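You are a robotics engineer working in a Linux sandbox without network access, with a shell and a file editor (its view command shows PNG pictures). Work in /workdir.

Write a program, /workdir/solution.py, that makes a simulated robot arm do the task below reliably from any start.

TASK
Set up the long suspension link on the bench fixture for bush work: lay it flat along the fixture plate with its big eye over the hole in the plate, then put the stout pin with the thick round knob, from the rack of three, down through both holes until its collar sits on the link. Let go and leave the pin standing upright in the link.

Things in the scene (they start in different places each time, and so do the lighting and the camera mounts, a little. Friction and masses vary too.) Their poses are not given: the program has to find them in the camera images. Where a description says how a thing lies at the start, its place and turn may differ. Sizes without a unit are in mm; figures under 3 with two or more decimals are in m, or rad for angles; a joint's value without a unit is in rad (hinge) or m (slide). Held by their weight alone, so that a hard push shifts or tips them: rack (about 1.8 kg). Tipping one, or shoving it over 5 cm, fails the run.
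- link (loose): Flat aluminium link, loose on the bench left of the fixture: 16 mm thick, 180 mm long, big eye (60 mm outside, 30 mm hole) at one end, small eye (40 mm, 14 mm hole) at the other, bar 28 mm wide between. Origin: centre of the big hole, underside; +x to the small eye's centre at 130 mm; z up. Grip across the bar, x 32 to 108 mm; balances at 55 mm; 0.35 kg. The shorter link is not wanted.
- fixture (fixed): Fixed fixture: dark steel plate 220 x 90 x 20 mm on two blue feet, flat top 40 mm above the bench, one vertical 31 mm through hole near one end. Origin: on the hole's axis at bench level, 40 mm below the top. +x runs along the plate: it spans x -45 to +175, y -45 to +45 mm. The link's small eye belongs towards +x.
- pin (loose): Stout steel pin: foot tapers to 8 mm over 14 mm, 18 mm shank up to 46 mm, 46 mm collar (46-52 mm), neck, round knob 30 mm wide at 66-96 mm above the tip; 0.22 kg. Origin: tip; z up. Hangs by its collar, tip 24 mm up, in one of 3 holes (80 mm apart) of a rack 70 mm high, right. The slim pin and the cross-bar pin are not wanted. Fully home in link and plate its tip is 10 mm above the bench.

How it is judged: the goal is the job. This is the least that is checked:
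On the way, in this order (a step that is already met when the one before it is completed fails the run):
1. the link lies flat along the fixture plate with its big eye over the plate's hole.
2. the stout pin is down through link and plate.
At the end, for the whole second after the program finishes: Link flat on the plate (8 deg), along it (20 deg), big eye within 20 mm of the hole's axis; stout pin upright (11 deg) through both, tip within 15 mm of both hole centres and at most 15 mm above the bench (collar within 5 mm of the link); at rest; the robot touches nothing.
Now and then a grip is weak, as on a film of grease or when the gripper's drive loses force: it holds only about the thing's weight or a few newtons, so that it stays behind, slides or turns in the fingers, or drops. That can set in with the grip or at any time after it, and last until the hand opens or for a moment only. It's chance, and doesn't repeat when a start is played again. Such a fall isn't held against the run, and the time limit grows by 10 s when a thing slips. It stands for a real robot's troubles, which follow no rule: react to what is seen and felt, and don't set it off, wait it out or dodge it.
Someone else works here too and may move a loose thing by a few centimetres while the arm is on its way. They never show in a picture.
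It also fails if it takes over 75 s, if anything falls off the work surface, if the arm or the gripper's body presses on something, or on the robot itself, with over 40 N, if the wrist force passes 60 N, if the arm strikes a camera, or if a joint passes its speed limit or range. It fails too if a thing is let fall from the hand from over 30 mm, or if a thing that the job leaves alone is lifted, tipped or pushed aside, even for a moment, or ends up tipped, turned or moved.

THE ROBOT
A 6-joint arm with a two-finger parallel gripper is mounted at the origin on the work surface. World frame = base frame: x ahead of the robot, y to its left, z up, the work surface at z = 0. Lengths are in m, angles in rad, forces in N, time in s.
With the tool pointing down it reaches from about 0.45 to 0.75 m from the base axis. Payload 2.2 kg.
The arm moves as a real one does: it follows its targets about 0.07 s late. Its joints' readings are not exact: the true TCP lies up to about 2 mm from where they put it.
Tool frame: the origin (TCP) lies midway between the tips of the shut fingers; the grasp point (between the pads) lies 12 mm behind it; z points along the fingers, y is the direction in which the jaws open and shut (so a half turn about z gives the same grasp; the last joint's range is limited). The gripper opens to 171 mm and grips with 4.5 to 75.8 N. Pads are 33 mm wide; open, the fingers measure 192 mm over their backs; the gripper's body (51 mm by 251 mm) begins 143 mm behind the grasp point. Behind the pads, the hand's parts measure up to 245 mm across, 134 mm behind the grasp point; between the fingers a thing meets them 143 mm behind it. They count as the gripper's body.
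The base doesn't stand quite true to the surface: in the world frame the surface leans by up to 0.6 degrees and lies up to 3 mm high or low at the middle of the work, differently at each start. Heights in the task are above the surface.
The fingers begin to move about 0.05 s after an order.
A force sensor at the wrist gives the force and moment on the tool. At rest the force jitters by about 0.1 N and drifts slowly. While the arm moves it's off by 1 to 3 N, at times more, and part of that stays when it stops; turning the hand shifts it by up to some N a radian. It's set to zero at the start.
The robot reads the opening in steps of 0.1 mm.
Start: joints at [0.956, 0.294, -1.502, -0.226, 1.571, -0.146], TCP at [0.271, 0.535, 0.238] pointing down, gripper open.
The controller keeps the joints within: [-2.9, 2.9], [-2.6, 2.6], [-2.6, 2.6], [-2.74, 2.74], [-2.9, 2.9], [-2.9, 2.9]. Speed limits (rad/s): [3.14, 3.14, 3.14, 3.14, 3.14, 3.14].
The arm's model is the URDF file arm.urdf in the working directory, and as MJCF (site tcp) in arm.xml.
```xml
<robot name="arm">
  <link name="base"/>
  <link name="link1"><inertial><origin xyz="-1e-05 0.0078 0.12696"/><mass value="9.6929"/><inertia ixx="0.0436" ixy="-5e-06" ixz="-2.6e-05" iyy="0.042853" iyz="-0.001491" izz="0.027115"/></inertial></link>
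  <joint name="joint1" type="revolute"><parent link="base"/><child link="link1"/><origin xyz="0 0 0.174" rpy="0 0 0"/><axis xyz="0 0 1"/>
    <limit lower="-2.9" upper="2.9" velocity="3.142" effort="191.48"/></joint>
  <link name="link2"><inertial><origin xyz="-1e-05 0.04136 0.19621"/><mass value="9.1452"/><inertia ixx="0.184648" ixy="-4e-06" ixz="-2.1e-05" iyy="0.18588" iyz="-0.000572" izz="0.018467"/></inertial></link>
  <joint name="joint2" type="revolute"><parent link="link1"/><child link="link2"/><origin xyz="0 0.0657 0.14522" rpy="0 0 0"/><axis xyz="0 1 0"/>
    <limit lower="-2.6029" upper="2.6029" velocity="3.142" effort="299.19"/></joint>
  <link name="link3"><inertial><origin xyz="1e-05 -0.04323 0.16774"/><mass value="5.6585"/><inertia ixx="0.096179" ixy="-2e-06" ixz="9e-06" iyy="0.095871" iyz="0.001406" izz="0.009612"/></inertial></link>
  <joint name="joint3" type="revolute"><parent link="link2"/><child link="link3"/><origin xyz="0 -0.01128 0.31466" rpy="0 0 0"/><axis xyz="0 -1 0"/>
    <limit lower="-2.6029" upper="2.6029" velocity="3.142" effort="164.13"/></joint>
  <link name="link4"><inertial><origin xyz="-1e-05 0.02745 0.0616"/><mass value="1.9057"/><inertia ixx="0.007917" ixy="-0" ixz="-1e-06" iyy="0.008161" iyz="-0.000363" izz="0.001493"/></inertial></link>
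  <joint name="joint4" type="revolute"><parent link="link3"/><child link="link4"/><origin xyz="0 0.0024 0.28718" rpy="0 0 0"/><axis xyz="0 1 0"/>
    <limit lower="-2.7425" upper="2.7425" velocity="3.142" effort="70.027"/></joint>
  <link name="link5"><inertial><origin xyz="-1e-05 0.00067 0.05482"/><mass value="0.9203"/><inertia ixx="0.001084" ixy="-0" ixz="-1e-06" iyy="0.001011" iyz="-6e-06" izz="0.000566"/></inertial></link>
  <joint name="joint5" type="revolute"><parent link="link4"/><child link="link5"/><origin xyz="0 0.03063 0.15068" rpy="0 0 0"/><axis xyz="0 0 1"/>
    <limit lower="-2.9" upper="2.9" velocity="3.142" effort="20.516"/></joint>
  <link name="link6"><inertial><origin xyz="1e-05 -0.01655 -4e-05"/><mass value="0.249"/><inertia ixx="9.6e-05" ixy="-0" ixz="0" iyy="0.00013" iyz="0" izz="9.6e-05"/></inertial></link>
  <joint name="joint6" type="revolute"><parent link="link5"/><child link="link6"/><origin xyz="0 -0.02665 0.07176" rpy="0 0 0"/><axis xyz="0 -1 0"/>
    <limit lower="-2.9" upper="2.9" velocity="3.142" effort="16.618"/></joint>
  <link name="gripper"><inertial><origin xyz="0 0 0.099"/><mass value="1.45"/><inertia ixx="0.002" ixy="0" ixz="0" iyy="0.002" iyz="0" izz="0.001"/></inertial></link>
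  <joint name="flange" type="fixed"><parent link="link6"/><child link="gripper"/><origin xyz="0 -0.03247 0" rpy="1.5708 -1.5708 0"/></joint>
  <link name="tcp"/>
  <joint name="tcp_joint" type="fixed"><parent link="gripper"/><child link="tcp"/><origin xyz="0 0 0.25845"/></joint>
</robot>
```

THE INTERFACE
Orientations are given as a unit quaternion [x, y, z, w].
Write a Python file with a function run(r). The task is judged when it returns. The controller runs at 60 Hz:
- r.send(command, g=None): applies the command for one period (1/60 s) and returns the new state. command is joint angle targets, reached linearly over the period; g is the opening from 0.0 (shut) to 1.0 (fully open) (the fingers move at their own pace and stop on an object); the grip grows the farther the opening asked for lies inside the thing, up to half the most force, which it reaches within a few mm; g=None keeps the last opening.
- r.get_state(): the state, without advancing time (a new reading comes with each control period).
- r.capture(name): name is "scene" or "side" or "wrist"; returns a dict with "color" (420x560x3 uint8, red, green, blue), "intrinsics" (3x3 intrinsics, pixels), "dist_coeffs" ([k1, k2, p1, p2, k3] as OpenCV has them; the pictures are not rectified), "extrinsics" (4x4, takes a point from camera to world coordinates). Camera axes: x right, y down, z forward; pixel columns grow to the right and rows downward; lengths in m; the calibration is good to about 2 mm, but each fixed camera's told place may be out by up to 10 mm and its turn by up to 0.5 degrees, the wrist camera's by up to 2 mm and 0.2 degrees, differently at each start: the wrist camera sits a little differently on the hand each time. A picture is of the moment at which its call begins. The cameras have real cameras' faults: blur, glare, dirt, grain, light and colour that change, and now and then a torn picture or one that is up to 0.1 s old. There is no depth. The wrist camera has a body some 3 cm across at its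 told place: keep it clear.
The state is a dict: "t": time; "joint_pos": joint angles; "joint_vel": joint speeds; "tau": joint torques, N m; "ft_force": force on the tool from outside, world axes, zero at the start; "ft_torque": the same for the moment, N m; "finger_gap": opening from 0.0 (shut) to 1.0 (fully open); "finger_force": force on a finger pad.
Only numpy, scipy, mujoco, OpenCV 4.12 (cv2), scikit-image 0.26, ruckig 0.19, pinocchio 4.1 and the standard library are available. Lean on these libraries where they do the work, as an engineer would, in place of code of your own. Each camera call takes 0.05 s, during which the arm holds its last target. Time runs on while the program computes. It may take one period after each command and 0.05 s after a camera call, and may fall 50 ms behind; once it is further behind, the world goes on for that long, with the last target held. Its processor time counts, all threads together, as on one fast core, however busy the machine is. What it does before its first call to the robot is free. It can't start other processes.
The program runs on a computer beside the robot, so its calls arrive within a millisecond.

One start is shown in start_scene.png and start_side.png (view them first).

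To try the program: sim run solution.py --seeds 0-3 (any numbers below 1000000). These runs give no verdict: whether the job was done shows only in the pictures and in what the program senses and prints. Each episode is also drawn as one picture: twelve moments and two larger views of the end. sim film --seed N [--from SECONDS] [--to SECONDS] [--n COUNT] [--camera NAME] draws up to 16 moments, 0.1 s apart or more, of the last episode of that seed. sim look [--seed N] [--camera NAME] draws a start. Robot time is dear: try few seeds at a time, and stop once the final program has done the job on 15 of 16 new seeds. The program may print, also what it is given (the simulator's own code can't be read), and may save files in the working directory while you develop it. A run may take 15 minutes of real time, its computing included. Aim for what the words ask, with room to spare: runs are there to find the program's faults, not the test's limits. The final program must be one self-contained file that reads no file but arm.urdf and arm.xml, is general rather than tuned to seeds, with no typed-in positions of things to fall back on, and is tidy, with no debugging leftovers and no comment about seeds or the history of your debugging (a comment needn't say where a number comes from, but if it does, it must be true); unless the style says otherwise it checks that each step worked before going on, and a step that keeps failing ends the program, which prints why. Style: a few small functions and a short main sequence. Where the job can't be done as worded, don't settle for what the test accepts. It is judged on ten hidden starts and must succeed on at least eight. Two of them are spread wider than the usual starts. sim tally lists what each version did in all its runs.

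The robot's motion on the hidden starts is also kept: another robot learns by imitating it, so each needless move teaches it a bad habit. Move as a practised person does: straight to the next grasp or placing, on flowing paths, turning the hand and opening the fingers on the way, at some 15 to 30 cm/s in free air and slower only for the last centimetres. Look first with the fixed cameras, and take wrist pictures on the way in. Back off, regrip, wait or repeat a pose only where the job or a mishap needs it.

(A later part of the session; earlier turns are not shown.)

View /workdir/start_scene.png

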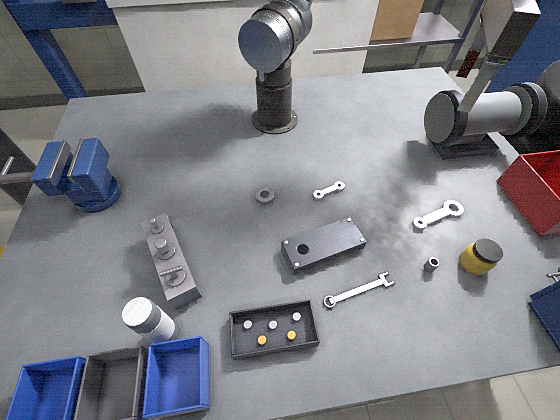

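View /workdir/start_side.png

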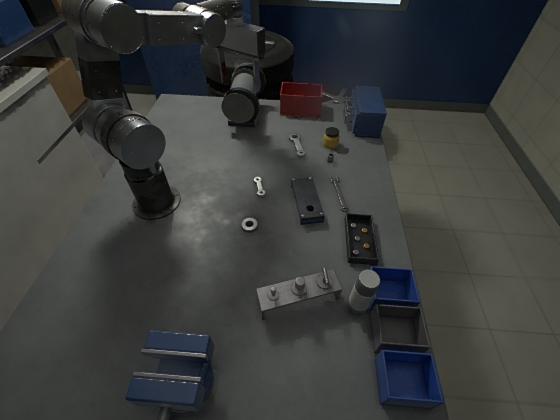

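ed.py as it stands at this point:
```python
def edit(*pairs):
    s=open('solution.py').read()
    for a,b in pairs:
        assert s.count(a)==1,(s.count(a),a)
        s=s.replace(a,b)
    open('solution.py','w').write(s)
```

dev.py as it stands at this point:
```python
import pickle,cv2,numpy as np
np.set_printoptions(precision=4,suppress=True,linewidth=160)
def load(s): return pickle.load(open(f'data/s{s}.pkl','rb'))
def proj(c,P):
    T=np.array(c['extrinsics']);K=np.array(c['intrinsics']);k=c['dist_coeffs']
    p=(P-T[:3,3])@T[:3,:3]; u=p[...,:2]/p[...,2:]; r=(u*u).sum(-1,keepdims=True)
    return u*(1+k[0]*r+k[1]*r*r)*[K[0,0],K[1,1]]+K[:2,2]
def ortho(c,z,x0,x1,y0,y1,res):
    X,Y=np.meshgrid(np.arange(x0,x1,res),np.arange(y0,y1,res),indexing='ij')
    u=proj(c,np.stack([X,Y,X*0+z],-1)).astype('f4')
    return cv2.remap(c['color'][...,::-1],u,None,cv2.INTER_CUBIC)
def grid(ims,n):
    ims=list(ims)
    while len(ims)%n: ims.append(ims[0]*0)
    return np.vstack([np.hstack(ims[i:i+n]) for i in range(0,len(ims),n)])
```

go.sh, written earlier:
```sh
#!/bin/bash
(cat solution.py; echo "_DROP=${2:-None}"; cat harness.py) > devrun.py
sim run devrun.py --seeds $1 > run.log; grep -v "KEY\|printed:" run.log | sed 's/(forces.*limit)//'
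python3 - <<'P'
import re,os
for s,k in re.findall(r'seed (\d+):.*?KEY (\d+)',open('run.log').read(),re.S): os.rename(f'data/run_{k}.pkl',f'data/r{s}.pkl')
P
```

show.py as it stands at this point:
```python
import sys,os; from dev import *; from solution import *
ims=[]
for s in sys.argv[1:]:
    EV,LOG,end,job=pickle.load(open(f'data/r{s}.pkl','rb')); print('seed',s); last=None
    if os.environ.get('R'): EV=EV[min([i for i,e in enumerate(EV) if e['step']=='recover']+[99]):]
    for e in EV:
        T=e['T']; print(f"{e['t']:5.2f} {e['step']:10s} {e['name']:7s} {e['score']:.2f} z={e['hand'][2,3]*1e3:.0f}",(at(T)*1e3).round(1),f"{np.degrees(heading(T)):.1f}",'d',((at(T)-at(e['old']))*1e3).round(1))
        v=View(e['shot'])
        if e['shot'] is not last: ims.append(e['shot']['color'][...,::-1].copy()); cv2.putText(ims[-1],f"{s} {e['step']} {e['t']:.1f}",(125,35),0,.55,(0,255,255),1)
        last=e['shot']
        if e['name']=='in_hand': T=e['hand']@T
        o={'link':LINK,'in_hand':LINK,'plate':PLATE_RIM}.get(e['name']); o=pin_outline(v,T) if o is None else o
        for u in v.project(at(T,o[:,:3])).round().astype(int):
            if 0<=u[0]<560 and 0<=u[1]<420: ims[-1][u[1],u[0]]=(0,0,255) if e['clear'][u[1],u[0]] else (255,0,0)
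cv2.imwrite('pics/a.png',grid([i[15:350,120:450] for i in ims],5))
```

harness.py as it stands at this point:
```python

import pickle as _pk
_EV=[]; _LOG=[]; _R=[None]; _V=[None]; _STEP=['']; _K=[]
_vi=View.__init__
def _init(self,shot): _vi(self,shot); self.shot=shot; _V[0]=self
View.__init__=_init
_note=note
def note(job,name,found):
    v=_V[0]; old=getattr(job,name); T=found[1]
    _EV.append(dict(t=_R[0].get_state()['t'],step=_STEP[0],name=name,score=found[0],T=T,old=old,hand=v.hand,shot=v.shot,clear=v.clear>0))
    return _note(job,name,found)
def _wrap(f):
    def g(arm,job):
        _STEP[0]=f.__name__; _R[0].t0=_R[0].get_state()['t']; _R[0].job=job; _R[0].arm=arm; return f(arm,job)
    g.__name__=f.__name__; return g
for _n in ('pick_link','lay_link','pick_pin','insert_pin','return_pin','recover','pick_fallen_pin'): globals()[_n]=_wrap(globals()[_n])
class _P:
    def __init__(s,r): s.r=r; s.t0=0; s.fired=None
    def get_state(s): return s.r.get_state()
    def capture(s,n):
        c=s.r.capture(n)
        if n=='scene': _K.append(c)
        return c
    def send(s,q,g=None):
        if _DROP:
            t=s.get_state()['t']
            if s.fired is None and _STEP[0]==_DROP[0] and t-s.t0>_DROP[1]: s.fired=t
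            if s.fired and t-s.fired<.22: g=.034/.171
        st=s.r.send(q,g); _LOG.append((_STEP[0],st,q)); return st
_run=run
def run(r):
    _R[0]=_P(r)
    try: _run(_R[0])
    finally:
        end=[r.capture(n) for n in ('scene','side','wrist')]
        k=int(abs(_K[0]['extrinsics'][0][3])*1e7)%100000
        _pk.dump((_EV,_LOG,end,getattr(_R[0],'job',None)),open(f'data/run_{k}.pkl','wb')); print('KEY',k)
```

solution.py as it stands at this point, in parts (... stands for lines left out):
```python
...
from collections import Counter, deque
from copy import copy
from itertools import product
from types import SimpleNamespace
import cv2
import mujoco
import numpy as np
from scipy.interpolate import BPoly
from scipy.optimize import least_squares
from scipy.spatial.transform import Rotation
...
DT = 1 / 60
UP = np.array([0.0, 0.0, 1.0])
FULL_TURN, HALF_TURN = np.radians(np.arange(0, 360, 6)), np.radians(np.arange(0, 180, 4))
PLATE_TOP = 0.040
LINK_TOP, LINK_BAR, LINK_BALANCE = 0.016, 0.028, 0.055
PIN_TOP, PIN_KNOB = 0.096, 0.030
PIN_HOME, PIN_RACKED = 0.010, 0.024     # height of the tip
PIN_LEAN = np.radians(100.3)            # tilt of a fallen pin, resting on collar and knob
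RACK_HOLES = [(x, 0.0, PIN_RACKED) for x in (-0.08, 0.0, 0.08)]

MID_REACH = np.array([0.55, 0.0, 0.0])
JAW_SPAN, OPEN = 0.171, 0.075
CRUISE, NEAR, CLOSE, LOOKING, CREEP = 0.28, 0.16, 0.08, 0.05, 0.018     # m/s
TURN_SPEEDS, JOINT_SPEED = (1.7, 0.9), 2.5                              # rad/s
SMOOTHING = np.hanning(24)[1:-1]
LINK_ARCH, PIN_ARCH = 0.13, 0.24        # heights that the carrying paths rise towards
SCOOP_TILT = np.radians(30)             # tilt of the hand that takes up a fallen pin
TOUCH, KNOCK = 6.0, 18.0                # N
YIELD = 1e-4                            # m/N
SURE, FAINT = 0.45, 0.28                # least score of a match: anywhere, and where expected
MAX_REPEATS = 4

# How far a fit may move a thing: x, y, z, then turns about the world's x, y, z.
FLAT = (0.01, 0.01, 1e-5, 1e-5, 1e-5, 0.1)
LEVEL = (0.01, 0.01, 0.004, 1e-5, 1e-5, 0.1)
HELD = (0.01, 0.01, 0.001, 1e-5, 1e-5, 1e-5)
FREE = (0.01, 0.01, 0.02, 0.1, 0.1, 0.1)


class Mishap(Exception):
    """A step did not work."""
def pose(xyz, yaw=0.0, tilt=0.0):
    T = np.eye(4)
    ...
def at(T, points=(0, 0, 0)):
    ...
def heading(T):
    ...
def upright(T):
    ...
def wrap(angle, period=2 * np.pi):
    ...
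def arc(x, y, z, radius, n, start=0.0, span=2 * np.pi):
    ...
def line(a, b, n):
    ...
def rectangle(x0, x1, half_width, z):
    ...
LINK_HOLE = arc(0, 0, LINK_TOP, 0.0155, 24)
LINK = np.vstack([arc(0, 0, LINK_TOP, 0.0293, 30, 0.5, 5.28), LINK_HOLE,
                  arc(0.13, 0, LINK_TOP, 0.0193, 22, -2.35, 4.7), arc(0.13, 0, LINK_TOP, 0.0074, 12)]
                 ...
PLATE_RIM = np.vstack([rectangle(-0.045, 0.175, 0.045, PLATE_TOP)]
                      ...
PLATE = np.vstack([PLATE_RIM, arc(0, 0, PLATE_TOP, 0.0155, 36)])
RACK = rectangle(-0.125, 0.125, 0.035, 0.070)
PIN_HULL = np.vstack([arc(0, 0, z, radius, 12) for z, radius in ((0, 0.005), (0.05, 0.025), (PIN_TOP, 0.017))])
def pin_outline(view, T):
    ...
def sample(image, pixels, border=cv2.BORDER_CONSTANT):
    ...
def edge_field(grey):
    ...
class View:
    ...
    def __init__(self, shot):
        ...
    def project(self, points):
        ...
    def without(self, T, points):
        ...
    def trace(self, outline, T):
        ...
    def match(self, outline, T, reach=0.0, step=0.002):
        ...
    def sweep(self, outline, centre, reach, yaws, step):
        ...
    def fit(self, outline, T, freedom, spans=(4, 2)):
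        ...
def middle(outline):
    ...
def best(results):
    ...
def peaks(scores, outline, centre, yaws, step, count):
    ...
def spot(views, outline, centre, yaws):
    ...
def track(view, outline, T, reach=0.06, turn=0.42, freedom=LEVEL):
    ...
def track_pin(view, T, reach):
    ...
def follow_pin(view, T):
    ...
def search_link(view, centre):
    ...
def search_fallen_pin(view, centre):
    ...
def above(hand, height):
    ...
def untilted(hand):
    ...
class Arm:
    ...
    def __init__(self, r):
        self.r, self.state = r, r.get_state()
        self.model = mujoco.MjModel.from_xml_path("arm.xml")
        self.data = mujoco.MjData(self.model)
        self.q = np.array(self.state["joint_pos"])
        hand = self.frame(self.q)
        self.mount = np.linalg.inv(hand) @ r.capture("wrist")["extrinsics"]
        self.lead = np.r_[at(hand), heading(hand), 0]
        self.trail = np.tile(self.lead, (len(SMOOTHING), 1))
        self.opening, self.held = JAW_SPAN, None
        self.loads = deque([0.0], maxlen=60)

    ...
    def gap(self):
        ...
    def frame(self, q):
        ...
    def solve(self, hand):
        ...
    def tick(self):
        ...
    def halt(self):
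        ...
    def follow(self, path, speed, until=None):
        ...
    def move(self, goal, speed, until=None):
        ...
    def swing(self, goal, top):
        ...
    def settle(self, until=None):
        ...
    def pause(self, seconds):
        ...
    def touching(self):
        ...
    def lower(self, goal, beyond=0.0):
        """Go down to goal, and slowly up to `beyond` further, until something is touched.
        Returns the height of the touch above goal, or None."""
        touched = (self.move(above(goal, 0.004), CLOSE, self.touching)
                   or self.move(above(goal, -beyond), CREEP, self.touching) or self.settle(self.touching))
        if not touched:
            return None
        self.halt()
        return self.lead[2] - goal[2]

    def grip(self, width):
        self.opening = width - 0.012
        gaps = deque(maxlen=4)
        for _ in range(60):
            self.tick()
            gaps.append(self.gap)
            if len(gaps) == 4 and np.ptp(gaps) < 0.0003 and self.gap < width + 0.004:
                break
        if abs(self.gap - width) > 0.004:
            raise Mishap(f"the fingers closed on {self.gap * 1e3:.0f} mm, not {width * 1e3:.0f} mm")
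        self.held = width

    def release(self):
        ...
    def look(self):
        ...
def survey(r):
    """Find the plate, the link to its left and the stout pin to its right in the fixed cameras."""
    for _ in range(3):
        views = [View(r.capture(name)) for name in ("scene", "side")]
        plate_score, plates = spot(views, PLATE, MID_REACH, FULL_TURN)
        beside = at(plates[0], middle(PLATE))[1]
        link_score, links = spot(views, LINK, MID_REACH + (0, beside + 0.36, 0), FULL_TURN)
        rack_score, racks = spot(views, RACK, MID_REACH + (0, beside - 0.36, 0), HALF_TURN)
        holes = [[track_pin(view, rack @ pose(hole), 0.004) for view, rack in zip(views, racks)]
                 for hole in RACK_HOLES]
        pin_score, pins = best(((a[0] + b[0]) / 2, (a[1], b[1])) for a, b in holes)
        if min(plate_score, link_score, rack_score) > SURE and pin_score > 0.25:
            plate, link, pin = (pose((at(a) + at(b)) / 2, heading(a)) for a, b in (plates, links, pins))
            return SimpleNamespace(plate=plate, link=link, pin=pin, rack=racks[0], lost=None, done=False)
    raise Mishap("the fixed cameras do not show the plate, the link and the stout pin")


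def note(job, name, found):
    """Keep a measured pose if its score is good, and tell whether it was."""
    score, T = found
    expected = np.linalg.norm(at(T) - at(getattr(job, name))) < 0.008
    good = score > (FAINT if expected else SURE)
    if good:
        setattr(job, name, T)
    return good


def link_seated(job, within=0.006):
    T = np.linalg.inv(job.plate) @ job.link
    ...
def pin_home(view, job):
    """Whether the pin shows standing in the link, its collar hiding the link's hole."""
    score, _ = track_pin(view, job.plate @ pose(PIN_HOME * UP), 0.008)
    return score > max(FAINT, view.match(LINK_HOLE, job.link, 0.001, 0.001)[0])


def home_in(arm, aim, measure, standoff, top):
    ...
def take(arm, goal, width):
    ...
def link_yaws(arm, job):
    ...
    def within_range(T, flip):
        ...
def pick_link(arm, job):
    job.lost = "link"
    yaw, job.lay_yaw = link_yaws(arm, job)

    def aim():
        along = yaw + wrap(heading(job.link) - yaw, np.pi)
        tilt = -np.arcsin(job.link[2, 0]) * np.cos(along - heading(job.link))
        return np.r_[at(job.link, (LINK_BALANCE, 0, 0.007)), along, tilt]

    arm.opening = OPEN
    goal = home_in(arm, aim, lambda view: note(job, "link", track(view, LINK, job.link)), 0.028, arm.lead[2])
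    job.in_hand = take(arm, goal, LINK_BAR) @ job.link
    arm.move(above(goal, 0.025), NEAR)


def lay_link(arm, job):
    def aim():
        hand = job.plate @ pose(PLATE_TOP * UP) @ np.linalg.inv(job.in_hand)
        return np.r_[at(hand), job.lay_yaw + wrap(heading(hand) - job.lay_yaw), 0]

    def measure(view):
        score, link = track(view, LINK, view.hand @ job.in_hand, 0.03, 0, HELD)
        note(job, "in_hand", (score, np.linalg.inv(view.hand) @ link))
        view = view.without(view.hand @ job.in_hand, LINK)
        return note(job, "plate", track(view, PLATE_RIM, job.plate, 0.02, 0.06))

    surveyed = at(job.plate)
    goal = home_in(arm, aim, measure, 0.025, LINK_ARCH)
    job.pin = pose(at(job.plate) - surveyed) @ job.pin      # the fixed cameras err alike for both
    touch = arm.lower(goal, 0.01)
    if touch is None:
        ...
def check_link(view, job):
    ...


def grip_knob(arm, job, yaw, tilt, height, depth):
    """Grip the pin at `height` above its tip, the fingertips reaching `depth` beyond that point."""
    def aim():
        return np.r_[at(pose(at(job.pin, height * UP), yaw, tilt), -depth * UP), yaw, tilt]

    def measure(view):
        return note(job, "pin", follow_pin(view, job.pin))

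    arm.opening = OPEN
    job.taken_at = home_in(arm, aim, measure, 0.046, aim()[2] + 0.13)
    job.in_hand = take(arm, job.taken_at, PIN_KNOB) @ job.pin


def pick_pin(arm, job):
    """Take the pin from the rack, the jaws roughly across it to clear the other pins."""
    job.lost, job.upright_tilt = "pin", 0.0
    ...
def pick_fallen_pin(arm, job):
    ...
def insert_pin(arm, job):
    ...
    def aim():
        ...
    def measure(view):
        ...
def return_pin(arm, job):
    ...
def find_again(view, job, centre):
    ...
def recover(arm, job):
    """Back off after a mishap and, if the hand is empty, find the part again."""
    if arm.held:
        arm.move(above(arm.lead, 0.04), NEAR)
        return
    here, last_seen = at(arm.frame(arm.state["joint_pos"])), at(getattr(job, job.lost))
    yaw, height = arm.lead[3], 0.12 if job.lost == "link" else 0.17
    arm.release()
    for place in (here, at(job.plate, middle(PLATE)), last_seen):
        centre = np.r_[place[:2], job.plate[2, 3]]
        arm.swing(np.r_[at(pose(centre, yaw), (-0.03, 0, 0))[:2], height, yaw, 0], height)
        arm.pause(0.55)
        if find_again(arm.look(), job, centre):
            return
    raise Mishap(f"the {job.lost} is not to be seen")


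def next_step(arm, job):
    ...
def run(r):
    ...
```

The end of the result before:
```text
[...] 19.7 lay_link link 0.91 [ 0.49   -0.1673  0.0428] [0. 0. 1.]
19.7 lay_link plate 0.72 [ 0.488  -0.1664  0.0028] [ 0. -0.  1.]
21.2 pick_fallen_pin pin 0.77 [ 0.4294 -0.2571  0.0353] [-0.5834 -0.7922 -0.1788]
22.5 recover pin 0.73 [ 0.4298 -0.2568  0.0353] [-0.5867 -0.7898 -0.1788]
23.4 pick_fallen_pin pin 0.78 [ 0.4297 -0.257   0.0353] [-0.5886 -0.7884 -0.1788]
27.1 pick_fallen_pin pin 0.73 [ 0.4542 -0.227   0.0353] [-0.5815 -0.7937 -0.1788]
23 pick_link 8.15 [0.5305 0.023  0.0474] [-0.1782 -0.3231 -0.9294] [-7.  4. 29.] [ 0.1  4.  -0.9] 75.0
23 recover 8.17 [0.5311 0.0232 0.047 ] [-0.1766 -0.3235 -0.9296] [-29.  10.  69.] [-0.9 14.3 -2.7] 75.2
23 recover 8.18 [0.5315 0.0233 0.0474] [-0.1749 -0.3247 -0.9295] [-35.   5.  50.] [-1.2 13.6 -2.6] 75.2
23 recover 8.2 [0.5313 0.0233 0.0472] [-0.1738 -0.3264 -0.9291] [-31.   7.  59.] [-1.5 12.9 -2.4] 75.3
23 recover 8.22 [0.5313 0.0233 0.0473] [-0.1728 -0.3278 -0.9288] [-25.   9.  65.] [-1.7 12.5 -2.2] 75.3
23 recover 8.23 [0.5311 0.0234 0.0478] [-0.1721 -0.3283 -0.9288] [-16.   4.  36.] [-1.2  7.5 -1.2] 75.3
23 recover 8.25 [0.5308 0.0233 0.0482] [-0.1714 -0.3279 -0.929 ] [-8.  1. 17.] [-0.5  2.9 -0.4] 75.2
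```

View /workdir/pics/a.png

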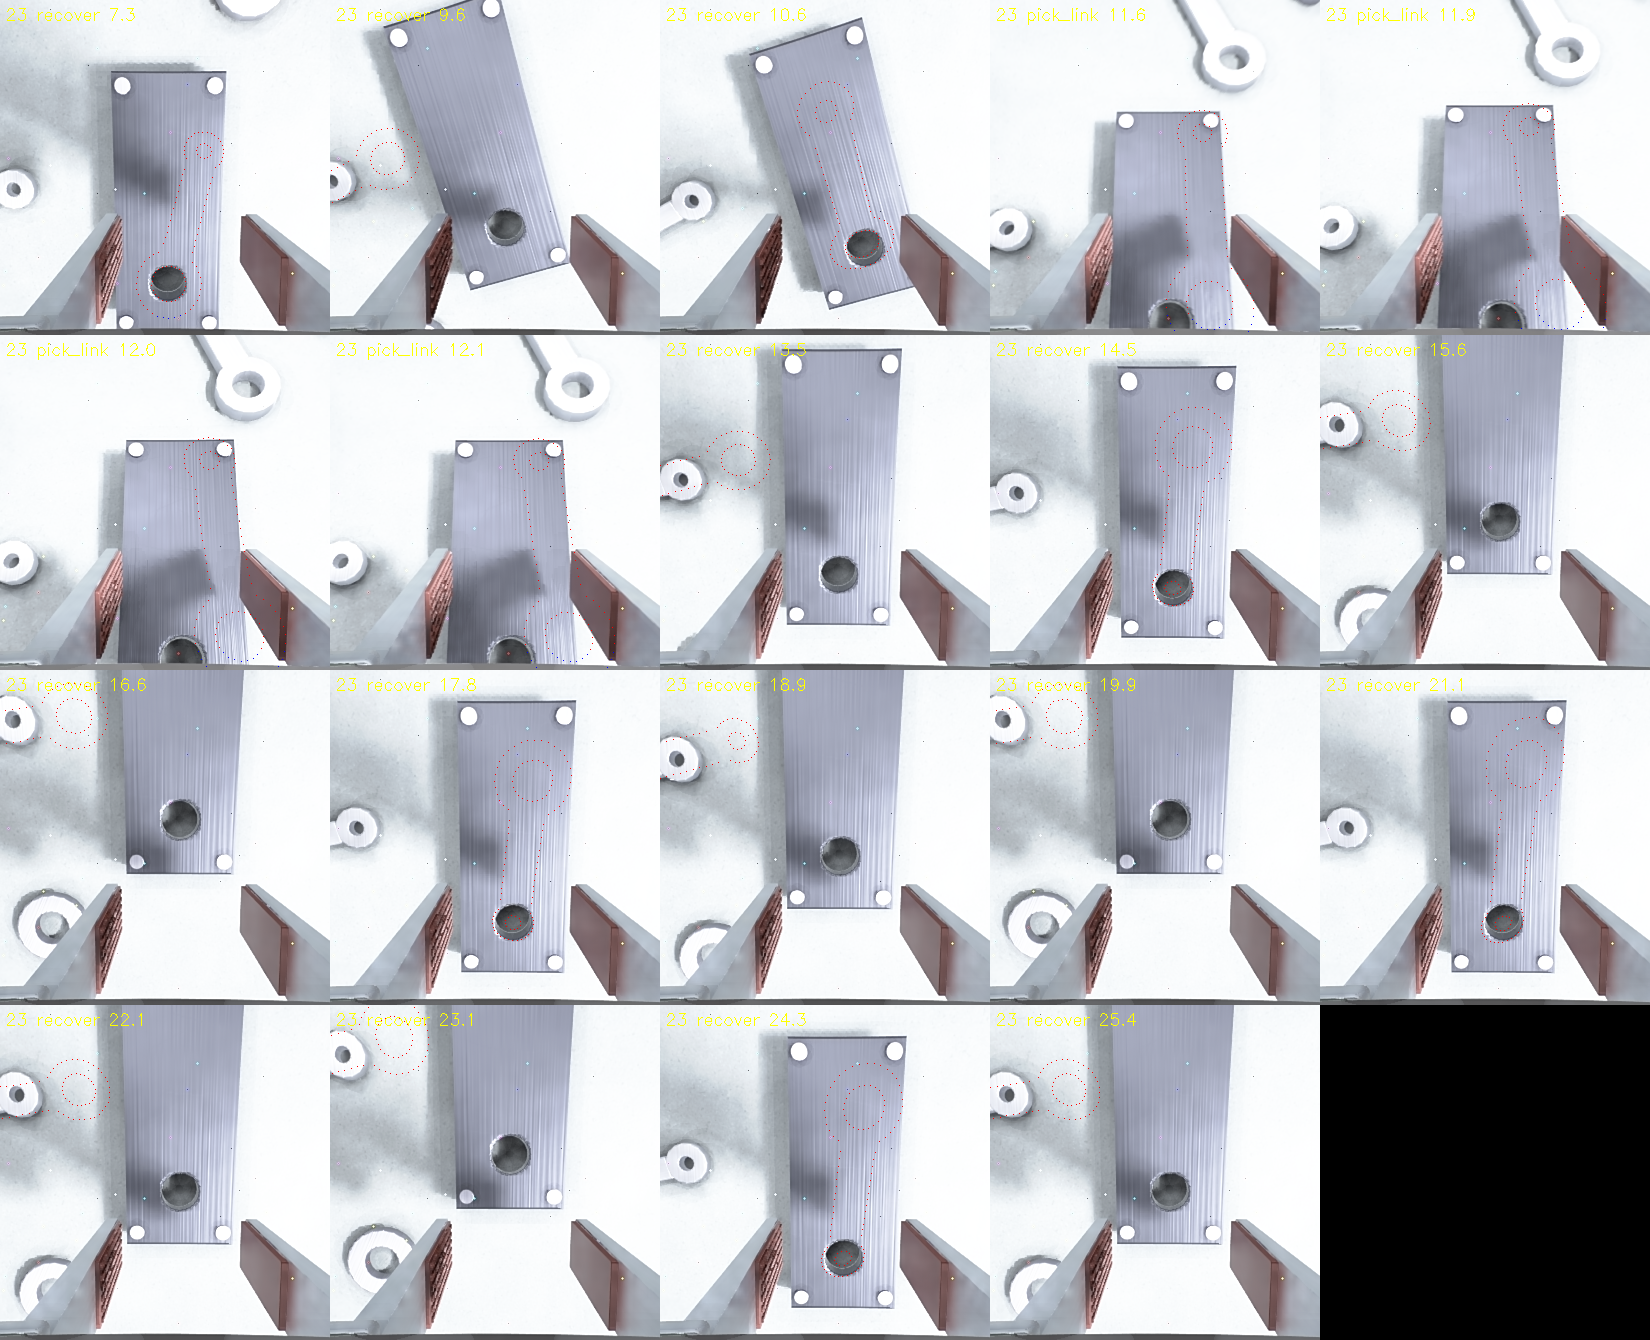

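```bash
cd /workdir; python3 - <<'E'
from ed import edit
edit(
('SURE, FAINT = 0.45, 0.28                # least score of a match: anywhere, and where expected\nMAX_REPEATS = 4\n',
'''MAX_REPEATS = 4

# Least match scores: where a thing is expected, and anywhere else.
LEAST_SCORE = {"link": (0.5, 0.62), "in_hand": (0.5, 0.55), "plate": (0.35, 0.45), "pin": (0.28, 0.45)}
'''),
("(FAINT if expected else SURE)","LEAST_SCORE[name][0 if expected else 1]"),
("> SURE and pin_score > 0.25","> 0.42 and pin_score > 0.22"),
("max(FAINT, view",'max(LEAST_SCORE["pin"][0], view'),
('''    yaw, height = arm.lead[3], 0.12 if job.lost == "link" else 0.17
''','''    yaw, arm.descent = arm.lead[3], WARY
'''),
("[:2], height, yaw, 0], height)","[:2], OVERVIEW, yaw, 0], OVERVIEW)"),
("SCOOP_TILT = ","OVERVIEW = 0.17                         # height from which a lost part is looked for\nSCOOP_TILT = "),
("CRUISE, NEAR, CLOSE, LOOKING, CREEP = 0.28, 0.16, 0.08, 0.05, 0.018     # m/s\nTURN_SPEEDS, JOINT_SPEED = (1.7, 0.9), 2.5                              # rad/s",
 "CRUISE, NEAR, CLOSE = 0.28, 0.16, 0.08          # m/s\nLOOKING, WARY, CREEP = 0.05, 0.03, 0.018        # m/s\nTURN_SPEEDS, JOINT_SPEED = (1.7, 0.9), 2.5      # rad/s"),
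("self.opening, self.held = JAW_SPAN, None","self.opening, self.held, self.descent = JAW_SPAN, None, CLOSE"),
("above(goal, 0.004), CLOSE","above(goal, 0.004), self.descent"),
("        self.held = width\n","        self.held, self.descent = width, CLOSE\n"),
('''    arm.opening = OPEN
    goal = home_in(arm, aim, lambda view: note(job, "link", track(view, LINK, job.link)), 0.028, arm.lead[2])
''','''    def measure(view):
        return note(job, "link", track(view, LINK, job.link))

    arm.opening = OPEN
    goal = home_in(arm, aim, measure, 0.03, arm.lead[2] + 0.02)
'''),
)
E
sed -i 's/t-s.fired<.22: g=.034/t-s.fired<.13: g=.033/' harness.py
./go.sh 23 '("lay_link",0.8)'; ./go.sh 26-31 '("lay_link",0.95)'; R=1 python3 show.py 23 {26..31} | grep "seed\|recover\|pick_link"; python3 - <<'E'
from dev import *
for s in [23,*range(26,32)]:
    try: print(s,[e['T'][2,:3] for e in pickle.load(open(f'data/r{s}.pkl','rb'))[0] if e['step']=='recover'])
    except Exception as x: print(x)
E
```

```text
seed 23: ran (22.42 s, 1.06 s of it while the program computed)
  peaks : {'wrist_N': 7.16, 'joint_speed': 0.3}; upsets: ['link was moved 27 mm at 2.2 s']
    lay_link: the part slipped out of the fingers
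    Done: the link lies on the fixture with the stout pin through it.
1 run
seed 26: ran (21.28 s, 1.07 s of it while the program computed)
  peaks : {'wrist_N': 7.52, 'joint_speed': 0.74}
    lay_link: the part slipped out of the fingers
    Done: the link lies on the fixture with the stout pin through it.
seed 27: ran (21.89 s, 1.12 s of it while the program computed)
  peaks : {'wrist_N': 7.36, 'joint_speed': 0.54}; upsets: ['link was moved 32 mm at 1.6 s']
    lay_link: the part slipped out of the fingers
    Done: the link lies on the fixture with the stout pin through it.
seed 28: ran (20.99 s, 1.06 s of it while the program computed)
  peaks : {'wrist_N': 7.7, 'joint_speed': 0.62}
    lay_link: the part slipped out of the fingers
    Done: the link lies on the fixture with the stout pin through it.
seed 29: ran (20.84 s, 1.18 s of it while the program computed)
  peaks : {'wrist_N': 6.99, 'joint_speed': 0.62}
    lay_link: the part slipped out of the fingers
    Done: the link lies on the fixture with the stout pin through it.
seed 30: ran (21.81 s, 1.11 s of it while the program computed)
  peaks : {'wrist_N': 7.6, 'joint_speed': 0.49}
    lay_link: the part slipped out of the fingers
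    Done: the link lies on the fixture with the stout pin through it.
seed 31: ran (21.72 s, 1.09 s of it while the program computed)
  peaks : {'wrist_N': 7.35, 'joint_speed': 0.36}; upsets: ['link was moved 18 mm at 2.4 s']
    lay_link: the part slipped out of the fingers
    Done: the link lies on the fixture with the stout pin through it.
6 run
seed 23
 7.33 recover    link    0.92 z=171 [632.9 169.    1.5] 113.1 d [-27.9 -66.9  -1.4]
 8.62 pick_link  link    0.84 z=48 [632.8 169.8   2.9] 113.0 d [-0.1  0.8  1.4]
seed 26
 7.03 recover    link    0.95 z=169 [570.4 162.5  32.6] 76.2 d [  28.  -187.9   35.1]
 8.27 pick_link  link    0.94 z=65 [569.8 163.4  35. ] 76.3 d [-0.6  0.9  2.5]
seed 27
 7.09 recover    link    0.95 z=170 [564.8 189.2   1.4] 178.6 d [  94.7 -249.9   -1.6]
 8.18 pick_link  link    0.94 z=50 [566.2 189.3   1.4] 178.5 d [ 1.4  0.1 -0. ]
seed 28
 6.86 recover    link    0.96 z=170 [622.8 259.6   1.3] -158.9 d [  72.6 -200.6    2.5]
 7.89 pick_link  link    0.93 z=49 [622.3 260.5   1.5] -158.9 d [-0.5  0.8  0.2]
seed 29
 7.17 recover    link    0.91 z=169 [494.8  32.8  -0.1] 28.4 d [ -28.4 -241.2    1.6]
 8.28 pick_link  link    0.80 z=48 [494.2  33.1   0.2] 28.4 d [-0.5  0.3  0.2]
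seed 30
 6.91 recover    link    0.94 z=169 [573.1 201.7  -4.3] -144.7 d [ 106.2 -189.1    0.6]
 7.99 pick_link  link    0.89 z=43 [573.1 201.   -4.1] -144.8 d [ 0.  -0.7  0.2]
seed 31
 7.26 recover    link    0.95 z=168 [697.6 158.    0.7] 131.7 d [ 74.5 -93.8  -2.2]
 8.61 pick_link  link    0.94 z=56 [695.7 158.3   2.8] 131.6 d [-1.9  0.3  2.1]
23 [array([-0., -0.,  1.])]
26 [array([-0.2564, -0.1041,  0.961 ])]
27 [array([0., 0., 1.])]
28 [array([0., 0., 1.])]
29 [array([ 0., -0.,  1.])]
30 [array([0., 0., 1.])]
31 [array([-0., -0.,  1.])]
```

```bash
cd /workdir; sed -n '1,55p;215,700p' solution.py; wc -l solution.py; awk 'length>120' solution.py
```

```text
"""Lay the long link on the bench fixture and put the stout pin through both.

Things are found by matching their outlines to image edges: first in the fixed
cameras, then more closely in wrist pictures taken on the way in.
Poses of things are 4x4 matrices; a hand pose is [x, y, z, yaw, tilt] of the TCP.
"""
from collections import Counter, deque
from copy import copy
from itertools import product
from types import SimpleNamespace

import cv2
import mujoco
import numpy as np
from scipy.interpolate import BPoly
from scipy.optimize import least_squares
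from scipy.spatial.transform import Rotation

cv2.setNumThreads(1)

DT = 1 / 60
UP = np.array([0.0, 0.0, 1.0])
FULL_TURN, HALF_TURN = np.radians(np.arange(0, 360, 6)), np.radians(np.arange(0, 180, 4))

PLATE_TOP = 0.040
LINK_TOP, LINK_BAR, LINK_BALANCE = 0.016, 0.028, 0.055
PIN_TOP, PIN_KNOB = 0.096, 0.030
PIN_HOME, PIN_RACKED = 0.010, 0.024     # height of the tip
PIN_LEAN = np.radians(100.3)            # tilt of a fallen pin, resting on collar and knob
RACK_HOLES = [(x, 0.0, PIN_RACKED) for x in (-0.08, 0.0, 0.08)]

MID_REACH = np.array([0.55, 0.0, 0.0])
JAW_SPAN, OPEN = 0.171, 0.075
CRUISE, NEAR, CLOSE = 0.28, 0.16, 0.08          # m/s
LOOKING, WARY, CREEP = 0.05, 0.03, 0.018        # m/s
TURN_SPEEDS, JOINT_SPEED = (1.7, 0.9), 2.5      # rad/s
SMOOTHING = np.hanning(24)[1:-1]
LINK_ARCH, PIN_ARCH = 0.13, 0.24        # heights that the carrying paths rise towards
OVERVIEW = 0.17                         # height from which a lost part is looked for
SCOOP_TILT = np.radians(30)             # tilt of the hand that takes up a fallen pin
TOUCH, KNOCK = 6.0, 18.0                # N
YIELD = 1e-4                            # m/N
MAX_REPEATS = 4

# Least match scores: where a thing is expected, and anywhere else.
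LEAST_SCORE = {"link": (0.5, 0.62), "in_hand": (0.5, 0.55), "plate": (0.35, 0.45), "pin": (0.28, 0.45)}

# How far a fit may move a thing: x, y, z, then turns about the world's x, y, z.
FLAT = (0.01, 0.01, 1e-5, 1e-5, 1e-5, 0.1)
LEVEL = (0.01, 0.01, 0.004, 1e-5, 1e-5, 0.1)
HELD = (0.01, 0.01, 0.001, 1e-5, 1e-5, 1e-5)
FREE = (0.01, 0.01, 0.02, 0.1, 0.1, 0.1)


class Mishap(Exception):
            strength = np.einsum("pok,pk->po", sample(self.field, probes), tangents)
            found = offsets[(strength * np.exp(-(offsets / span) ** 2)).argmax(1)]
            weight = np.einsum("pok,pk->po", sample(self.unit_field, probes), tangents).max(1).clip(0)
            weight *= sample(self.clear, probes).min(1) * (abs(found) < span)
            motions = [*np.eye(3), *(np.cross(axis, points - pivot) for axis in np.eye(3))]
            J = np.array([((self.project(points + 1e-4 * m) - pixels) * normals).sum(1) for m in motions]).T
            A = np.vstack([J * 1e4 * freedom * weight[:, None], 0.5 * np.eye(6)])
            b = np.r_[found * weight, np.zeros(6)]
            x = freedom * least_squares(lambda v: A @ v - b, np.zeros(6), lambda v: A.copy(),
                                        loss="soft_l1", f_scale=0.5, ftol=1e-3).x
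            turn = np.eye(4)
            turn[:3, :3] = Rotation.from_rotvec(x[3:]).as_matrix()
            T = pose(pivot + x[:3]) @ turn @ pose(-pivot) @ T
        return self.match(outline, T)


def middle(outline):
    return np.r_[(outline[:, :2].min(0) + outline[:, :2].max(0)) / 2, 0]


def best(results):
    return max(results, key=lambda result: result[0])


def peaks(scores, outline, centre, yaws, step, count):
    """The poses at the highest separate peaks of a sweep."""
    for _ in range(count):
        k, row, col = np.unravel_index(scores.argmax(), scores.shape)
        shift = step * (np.array([col, row]) - scores.shape[1] // 2)
        yield pose(centre + np.r_[shift, 0], yaws[k]) @ pose(-middle(outline))
        scores[abs(wrap(yaws - yaws[k])) < 0.3, max(row - 3, 0):row + 4, max(col - 3, 0):col + 4] = -1


def spot(views, outline, centre, yaws):
    """Find a thing on the bench in both fixed views; returns the mean score and its pose in each."""
    step, disagreement = 0.005, np.ones((7, 7))
    scene, side = (view.sweep(outline, centre, 0.3, yaws, step) for view in views)
    joint = scene + [cv2.dilate(scores, disagreement) for scores in side]
    results = []
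    for T in peaks(joint, outline, centre, yaws, step, 4):
        fits = [views[0].fit(outline, T, FLAT, (2, 1.5))]
        fits.append(views[1].fit(outline, views[1].match(outline, fits[0][1], 0.024, 0.003)[1], FLAT, (1.5,)))
        results.append((np.mean([score for score, _ in fits]), [T for _, T in fits]))
    return best(results)


def track(view, outline, T, reach=0.06, turn=0.42, freedom=LEVEL):
    """Find a flat thing near pose T in a wrist view; returns (score, pose)."""
    step, centre = 0.002, at(T, middle(outline))
    yaws = heading(T) + np.arange(-turn, turn + 0.01, 0.06)
    starts = [T, *peaks(view.sweep(outline, centre, reach, yaws, step), outline, centre, yaws, step, 2)]
    return best(view.fit(outline, start, freedom) for start in starts)


def track_pin(view, T, reach):
    """Find the stout pin within reach of pose T, and a little turned if it lies; returns (score, pose)."""
    collar = at(T, 0.052 * UP)
    turns = [0] if upright(T) else np.arange(-0.21, 0.22, 0.07)
    starts = [pose(collar, turn) @ pose(-collar) @ T for turn in turns]
    matches = [view.match(pin_outline(view, start), start, reach)[1] for start in starts]
    return best(view.fit(pin_outline(view, match), match, FLAT, (2, 2)) for match in matches)


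def follow_pin(view, T):
    """Find the pin where it is expected, unless it shows clearly better some way off."""
    near, far = track_pin(view, T, 0.01), track_pin(view, T, 0.046)
    return far if far[0] > near[0] + 0.15 else near


def search_link(view, centre):
    """Find a link that may lie on the bench, on the plate or leaning on something."""
    results = []
    for z in (0, PLATE_TOP / 2, PLATE_TOP):
        level = np.r_[centre[:2], z]
        for T in peaks(view.sweep(LINK, level, 0.14, FULL_TURN, 0.004), LINK, level, FULL_TURN, 0.004, 3):
            results.append(view.fit(LINK, T, FREE, (6, 6, 4, 3, 2)))
    score, T = best(results)
    flat = view.fit(LINK, pose(at(T, middle(LINK)), heading(T)) @ pose(-middle(LINK)), LEVEL)
    return flat if flat[0] > score - 0.04 else (score, T)


def search_fallen_pin(view, centre):
    """Find a pin that lies on its side on the bench."""
    results = []
    for x, y, yaw in product((-0.12, -0.04, 0.04, 0.12), (-0.12, -0.04, 0.04, 0.12), FULL_TURN[::2]):
        T = pose(centre + (x, y, 0.0226), yaw, PIN_LEAN) @ pose(-0.052 * UP)
        results.append(view.match(pin_outline(view, T), T, 0.04, 0.003))
    results.sort(key=lambda result: -result[0])
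    return best(track_pin(view, T, 0.006) for _, T in results[:12])


# ---------------------------------------------------------------- moving

def above(hand, height):
    return hand + np.r_[0, 0, height, 0, 0]


def untilted(hand):
    return np.r_[hand[:4], 0]


class Arm:
    """The hand follows a moving average of a lead point. A move returns as soon as the lead
    has arrived, so consecutive moves flow into each other."""

    def __init__(self, r):
        self.r, self.state = r, r.get_state()
        self.model = mujoco.MjModel.from_xml_path("arm.xml")
        self.data = mujoco.MjData(self.model)
        self.q = np.array(self.state["joint_pos"])
        hand = self.frame(self.q)
        self.mount = np.linalg.inv(hand) @ r.capture("wrist")["extrinsics"]
        self.lead = np.r_[at(hand), heading(hand), 0]
        self.trail = np.tile(self.lead, (len(SMOOTHING), 1))
        self.opening, self.held, self.descent = JAW_SPAN, None, CLOSE
        self.loads = deque([0.0], maxlen=60)

    @property
    def gap(self):
        return self.state["finger_gap"] * JAW_SPAN

    def frame(self, q):
        """The hand's frame: at the TCP, z back along the fingers, the jaws along y."""
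        self.data.qpos[:] = q
        mujoco.mj_kinematics(self.model, self.data)
        mujoco.mj_comPos(self.model, self.data)
        T = np.eye(4)
        T[:3] = np.c_[self.data.site_xmat[0].reshape(3, 3) * (1, -1, -1), self.data.site_xpos[0]]
        return T

    def solve(self, hand):
        goal, q, J = pose(hand[:3], *hand[3:]), self.q, np.zeros((6, 6))
        for _ in range(3):
            T = self.frame(q)
            mujoco.mj_jacSite(self.model, self.data, J[:3], J[3:], 0)
            error = np.r_[at(goal) - at(T), Rotation.from_matrix(goal[:3, :3] @ T[:3, :3].T).as_rotvec()]
            q = q + np.linalg.solve(J.T @ J + 1e-4 * np.eye(6), J.T @ error)
        q = np.clip(q, *(self.model.jnt_range + (0.03, -0.03)).T)
        return self.q + (q - self.q) / max(1, abs(q - self.q).max() / (JOINT_SPEED * DT))

    def tick(self):
        """Run one control period, watching for a lost grip."""
        self.trail = np.vstack([self.trail[1:], self.lead])
        self.q = self.solve(np.average(self.trail, 0, SMOOTHING))
        self.state = self.r.send(self.q, self.opening / JAW_SPAN)
        self.loads.append(self.state["ft_force"][2])
        if self.held and self.gap < self.held - 0.006:
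            self.held = None
            raise Mishap("the part slipped out of the fingers")

    def halt(self):
        """Stop at a contact, yielding a little to its force."""
        force = np.array(self.state["ft_force"])
        place = at(self.frame(self.state["joint_pos"])) + YIELD * force.clip(-KNOCK, KNOCK)
        self.lead = np.r_[place, np.average(self.trail, 0, SMOOTHING)[3:]]
        self.trail[:] = self.lead

    def follow(self, path, speed, until=None):
        """Take the lead along a path of hand poses; stops and returns True once until() holds."""
        steps = np.diff(path, axis=0)
        times = np.r_[0, np.maximum(np.linalg.norm(steps[:, :3], axis=1) / speed,
                                    (abs(steps[:, 3:]) / TURN_SPEEDS).max(1)).cumsum()]
        for t in np.linspace(0, times[-1], max(round(times[-1] / DT), 1) + 1)[1:]:
            self.lead = np.array([np.interp(t, times, column) for column in np.transpose(path)])
            self.tick()
            if until and until():
                return True
            travel = self.lead[:3] - self.trail[0, :3]
            if np.dot(self.state["ft_force"], travel) < -KNOCK * np.linalg.norm(travel):
                self.halt()
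                raise Mishap("the hand ran into something")
        return False

    def move(self, goal, speed, until=None):
        return self.follow([self.lead, goal], speed, until)

    def swing(self, goal, top):
        """Travel on an arch that leaves upwards and arrives from above."""
        knots = np.array([self.lead, self.lead, goal, goal])
        knots[1:3, 2] = np.maximum(knots[1:3, 2], top)
        self.follow(BPoly(knots[:, None], [0, 1])(np.linspace(0, 1, 40)), CRUISE)

    def settle(self, until=None):
        """Let the hand catch up with the lead."""
        while np.ptp(self.trail[4:], axis=0).max() > 1e-6:
            if self.move(self.lead, CREEP, until):
                return True
        return False

    def pause(self, seconds):
        for _ in range(round(seconds / DT)):
            self.tick()

    def touching(self):
        return self.loads[-1] > np.median(self.loads) + TOUCH

    def lower(self, goal, beyond=0.0):
        """Go down to goal, and slowly up to `beyond` further, until something is touched.
        Returns the height of the touch above goal, or None."""
        touched = (self.move(above(goal, 0.004), self.descent, self.touching)
                   or self.move(above(goal, -beyond), CREEP, self.touching) or self.settle(self.touching))
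        if not touched:
            return None
        self.halt()
        return self.lead[2] - goal[2]

    def grip(self, width):
        self.opening = width - 0.012
        gaps = deque(maxlen=4)
        for _ in range(60):
            self.tick()
            gaps.append(self.gap)
            if len(gaps) == 4 and np.ptp(gaps) < 0.0003 and self.gap < width + 0.004:
                break
        if abs(self.gap - width) > 0.004:
            raise Mishap(f"the fingers closed on {self.gap * 1e3:.0f} mm, not {width * 1e3:.0f} mm")
        self.held, self.descent = width, CLOSE

    def release(self):
        clear = min(self.gap + 0.006, OPEN - 0.002)
        self.opening, self.held = OPEN, None
        for _ in range(40):
            self.tick()
            if self.gap > clear:
                break

    def look(self):
        """A wrist view with the hand masked out; view.hand is the hand's frame when it was taken."""
        view = View(self.r.capture("wrist"))
        view.hand = view.camera @ np.linalg.inv(self.mount)
        view.clear[int(view.project(at(view.hand, (0.0255, 0, 0.16)))[1]):] = 0
        for side in (-1, 1):
            finger = [(x, side * (self.gap / 2 + y), z) for x in (-0.018, 0.018)
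                      for y, z in ((-0.001, 0), (0.007, 0), (-0.001, 0.1), (0.022, 0.1))]
            view = view.without(view.hand, finger)
        return view


# ---------------------------------------------------------------- the job

def survey(r):
    """Find the plate, the link to its left and the stout pin to its right in the fixed cameras."""
    for _ in range(3):
        views = [View(r.capture(name)) for name in ("scene", "side")]
        plate_score, plates = spot(views, PLATE, MID_REACH, FULL_TURN)
        beside = at(plates[0], middle(PLATE))[1]
        link_score, links = spot(views, LINK, MID_REACH + (0, beside + 0.36, 0), FULL_TURN)
        rack_score, racks = spot(views, RACK, MID_REACH + (0, beside - 0.36, 0), HALF_TURN)
        holes = [[track_pin(view, rack @ pose(hole), 0.004) for view, rack in zip(views, racks)]
                 for hole in RACK_HOLES]
        pin_score, pins = best(((a[0] + b[0]) / 2, (a[1], b[1])) for a, b in holes)
        if min(plate_score, link_score, rack_score) > 0.42 and pin_score > 0.22:
            plate, link, pin = (pose((at(a) + at(b)) / 2, heading(a)) for a, b in (plates, links, pins))
            return SimpleNamespace(plate=plate, link=link, pin=pin, rack=racks[0], lost=None, done=False)
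    raise Mishap("the fixed cameras do not show the plate, the link and the stout pin")


def note(job, name, found):
    """Keep a measured pose if its score is good, and tell whether it was."""
    score, T = found
    expected = np.linalg.norm(at(T) - at(getattr(job, name))) < 0.008
    good = score > LEAST_SCORE[name][0 if expected else 1]
    if good:
        setattr(job, name, T)
    return good


def link_seated(job, within=0.006):
    T = np.linalg.inv(job.plate) @ job.link
    return (np.hypot(*at(T)[:2]) < within and abs(T[2, 3] - PLATE_TOP) < 0.012
            and abs(heading(T)) < 0.15 and T[2, 2] > 0.995)


def pin_home(view, job):
    """Whether the pin shows standing in the link, its collar hiding the link's hole."""
    score, _ = track_pin(view, job.plate @ pose(PIN_HOME * UP), 0.008)
    return score > max(LEAST_SCORE["pin"][0], view.match(LINK_HOLE, job.link, 0.001, 0.001)[0])


def home_in(arm, aim, measure, standoff, top):
    """Swing over to aim() and come down to `standoff` above it, measuring again on the way."""
    arm.swing(above(aim(), standoff + 0.04), top)
    arm.move(above(aim(), standoff + 0.015), NEAR)
    arm.move(above(aim(), standoff), LOOKING)
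    for _ in range(4):
        if measure(arm.look()):
            arm.move(above(aim(), standoff - 0.01), CLOSE)
            return aim()
        arm.move(above(aim(), standoff), NEAR)
        arm.settle()
    raise Mishap("the wrist camera does not show the target where it should be")


def take(arm, goal, width):
    """Go down round a part and grip it."""
    arm.opening = width + 0.024
    touch = arm.lower(goal)
    if touch is not None:
        if touch > 0.006:
            raise Mishap("the fingers came down on top of something")
        arm.move(above(arm.lead, 0.002), CLOSE)
        arm.settle()
    arm.grip(width)
    return np.linalg.inv(arm.frame(arm.state["joint_pos"]))


def link_yaws(arm, job):
    """The hand's yaws for taking and for laying the link that need the least turning."""
    def within_range(T, flip):
        bearing = np.arctan2(T[1, 3], T[0, 3]) - 0.16
        offset = wrap(heading(T) + flip - bearing)
        return bearing + offset if abs(offset) < 2.6 else np.nan

    pairs = np.array([[within_range(T, flip) for T in (job.link, job.plate)] for flip in (0, np.pi)])
    turning = abs(pairs[:, 0] - arm.lead[3]) + abs(pairs[:, 1] - pairs[:, 0])
    if np.isnan(turning).all():
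        raise Mishap("the wrist cannot turn the link onto the plate")
    return pairs[np.nanargmin(turning)]


def pick_link(arm, job):
    job.lost = "link"
    yaw, job.lay_yaw = link_yaws(arm, job)

    def aim():
        along = yaw + wrap(heading(job.link) - yaw, np.pi)
        tilt = -np.arcsin(job.link[2, 0]) * np.cos(along - heading(job.link))
        return np.r_[at(job.link, (LINK_BALANCE, 0, 0.007)), along, tilt]

    def measure(view):
        return note(job, "link", track(view, LINK, job.link))

    arm.opening = OPEN
    goal = home_in(arm, aim, measure, 0.03, arm.lead[2] + 0.02)
    job.in_hand = take(arm, goal, LINK_BAR) @ job.link
    arm.move(above(goal, 0.025), NEAR)


def lay_link(arm, job):
    def aim():
        hand = job.plate @ pose(PLATE_TOP * UP) @ np.linalg.inv(job.in_hand)
        return np.r_[at(hand), job.lay_yaw + wrap(heading(hand) - job.lay_yaw), 0]

    def measure(view):
        score, link = track(view, LINK, view.hand @ job.in_hand, 0.03, 0, HELD)
        note(job, "in_hand", (score, np.linalg.inv(view.hand) @ link))
        view = view.without(view.hand @ job.in_hand, LINK)
        return note(job, "plate", track(view, PLATE_RIM, job.plate, 0.02, 0.06))

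    surveyed = at(job.plate)
    goal = home_in(arm, aim, measure, 0.025, LINK_ARCH)
    job.pin = pose(at(job.plate) - surveyed) @ job.pin      # the fixed cameras err alike for both
    touch = arm.lower(goal, 0.01)
    if touch is None:
        raise Mishap("the link did not meet the plate")
    job.link = job.plate @ pose(PLATE_TOP * UP)
    arm.release()
    arm.move(above(arm.lead, 0.02), NEAR)
    if not (any(check_link(arm.look(), job) for _ in range(3)) and link_seated(job, 0.0045)):
        raise Mishap("the link's big eye is not over the hole")
    arm.move(above(arm.lead, 0.02), CRUISE)


def check_link(view, job):
    """Measure the plate and the link that lies on it in one view."""
    seen = note(job, "link", track(view, LINK, job.link))
    note(job, "plate", view.without(job.link, LINK).fit(PLATE_RIM, job.plate, LEVEL))
    return seen


def grip_knob(arm, job, yaw, tilt, height, depth):
    """Grip the pin at `height` above its tip, the fingertips reaching `depth` beyond that point."""
    def aim():
        return np.r_[at(pose(at(job.pin, height * UP), yaw, tilt), -depth * UP), yaw, tilt]

    def measure(view):
        return note(job, "pin", follow_pin(view, job.pin))

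    arm.opening = OPEN
    job.taken_at = home_in(arm, aim, measure, 0.046, aim()[2] + 0.13)
    job.in_hand = take(arm, job.taken_at, PIN_KNOB) @ job.pin


def pick_pin(arm, job):
    """Take the pin from the rack, the jaws roughly across it to clear the other pins."""
    job.lost, job.upright_tilt = "pin", 0.0
    along = wrap(heading(job.rack), np.pi)
    grip_knob(arm, job, np.clip(arm.lead[3], along - 0.6, along + 0.6), 0.0, PIN_TOP, 0.034)
    arm.move(above(arm.lead, 0.06), NEAR)


def pick_fallen_pin(arm, job):
    """Take a lying pin with the hand leaning over its knob, so that the wrist can stand it up.
    A knob too near the plate or the rack for that is first drawn away."""
    job.lost = "pin"
    to_knob = np.arctan2(job.pin[1, 2], job.pin[0, 2])
    yaw = wrap(to_knob + 0.5, np.pi) - 0.5
    sense = np.cos(yaw - to_knob)
    rims = np.vstack([at(job.plate, PLATE_RIM[:, :3]), at(job.rack, RACK[:, :3])])
    if np.hypot(*(rims - at(job.pin, 0.11 * UP)).T[:2]).min() < 0.025:
        grip_knob(arm, job, yaw, 0.0, 0.074, 0.007)
        goal = arm.lead - np.r_[0.04 * job.pin[:2, 2], 0, 0, 0]
        arm.swing(above(goal, 0.01), 0.03)
        arm.lower(goal, 0.004)
        job.pin = pose(goal[:3] - job.taken_at[:3]) @ job.pin
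        arm.release()
    grip_knob(arm, job, yaw, sense * SCOOP_TILT, 0.081, 0.002)
    job.upright_tilt = sense * (SCOOP_TILT - PIN_LEAN)
    arm.move(above(arm.lead, 0.1), NEAR)


def insert_pin(arm, job):
    along = heading(job.plate)
    yaw, tilt = np.clip(arm.lead[3], along - 1.0, along + 1.0), job.upright_tilt
    if tilt:
        # The wrist can lay the hand this far over only at right angles to the arm's plane.
        x, y, _ = at(job.plate)
        yaw = np.arctan2(y, x) + np.arcsin(0.21 / np.hypot(x, y)) + np.copysign(np.pi / 2, tilt)
    tip = at(job.in_hand) * (1, 0, 1)       # the jaws centre the pin

    def aim():
        hole = np.r_[(at(job.plate) + at(job.link))[:2] / 2, job.plate[2, 3] + PIN_HOME]
        return np.r_[hole - at(pose(0, yaw, tilt), tip), yaw, tilt]

    def measure(view):
        """A tilted hand sees the link too obliquely, and goes by the last measurement."""
        return bool(tilt) or check_link(view.without(view.hand @ job.in_hand, PIN_HULL), job)

    if tilt:
        arm.swing(untilted(above(aim(), 0.105)), 0)
    goal = home_in(arm, aim, measure, 0.065, 0 if tilt else PIN_ARCH)
    if not link_seated(job):
        raise Mishap("the link has been moved off the hole")
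    touch = arm.lower(goal, 0.01)
    if touch is None or touch > 0.028:
        raise Mishap("the pin did not go down onto its collar")
    arm.release()
    arm.move(above(arm.lead, 0.07), NEAR)
    arm.move(untilted(arm.lead), NEAR)
    arm.settle()
    job.done = any(pin_home(arm.look(), job) for _ in range(3))
    if not job.done:
        raise Mishap("the pin does not stand in the link")


def return_pin(arm, job):
    """Put the pin back where it was taken, to free the hand for the link."""
    arm.move(untilted(above(arm.lead, 0.03)), NEAR)
    arm.swing(above(job.taken_at, 0.08), PIN_ARCH)
    arm.lower(job.taken_at, 0.004)
    arm.release()
    arm.move(above(job.taken_at, 0.1), NEAR)


def find_again(view, job, centre):
    if job.lost == "link":
        return note(job, "link", search_link(view, centre))
    if track(view, LINK, job.link)[0] > 0.8:
        check_link(view, job)
    if np.hypot(*(centre - at(job.plate))[:2]) < 0.08 and link_seated(job):
        job.done = pin_home(view, job)
    found = follow_pin(view, job.pin)
    if found[0] < 0.6 and not job.done:
        bench = view.without(job.plate, PLATE_RIM).without(job.rack, RACK)
        found = best([found, search_fallen_pin(bench, centre)])
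    return job.done or note(job, "pin", found)


def recover(arm, job):
    """Back off after a mishap and, if the hand is empty, find the part again."""
    if arm.held:
        arm.move(above(arm.lead, 0.04), NEAR)
        return
    here, last_seen = at(arm.frame(arm.state["joint_pos"])), at(getattr(job, job.lost))
    yaw, arm.descent = arm.lead[3], WARY
    arm.release()
    for place in (here, at(job.plate, middle(PLATE)), last_seen):
        centre = np.r_[place[:2], job.plate[2, 3]]
        arm.swing(np.r_[at(pose(centre, yaw), (-0.03, 0, 0))[:2], OVERVIEW, yaw, 0], OVERVIEW)
        arm.pause(0.55)
        if find_again(arm.look(), job, centre):
            return
    raise Mishap(f"the {job.lost} is not to be seen")


def next_step(arm, job):
730 solution.py
```

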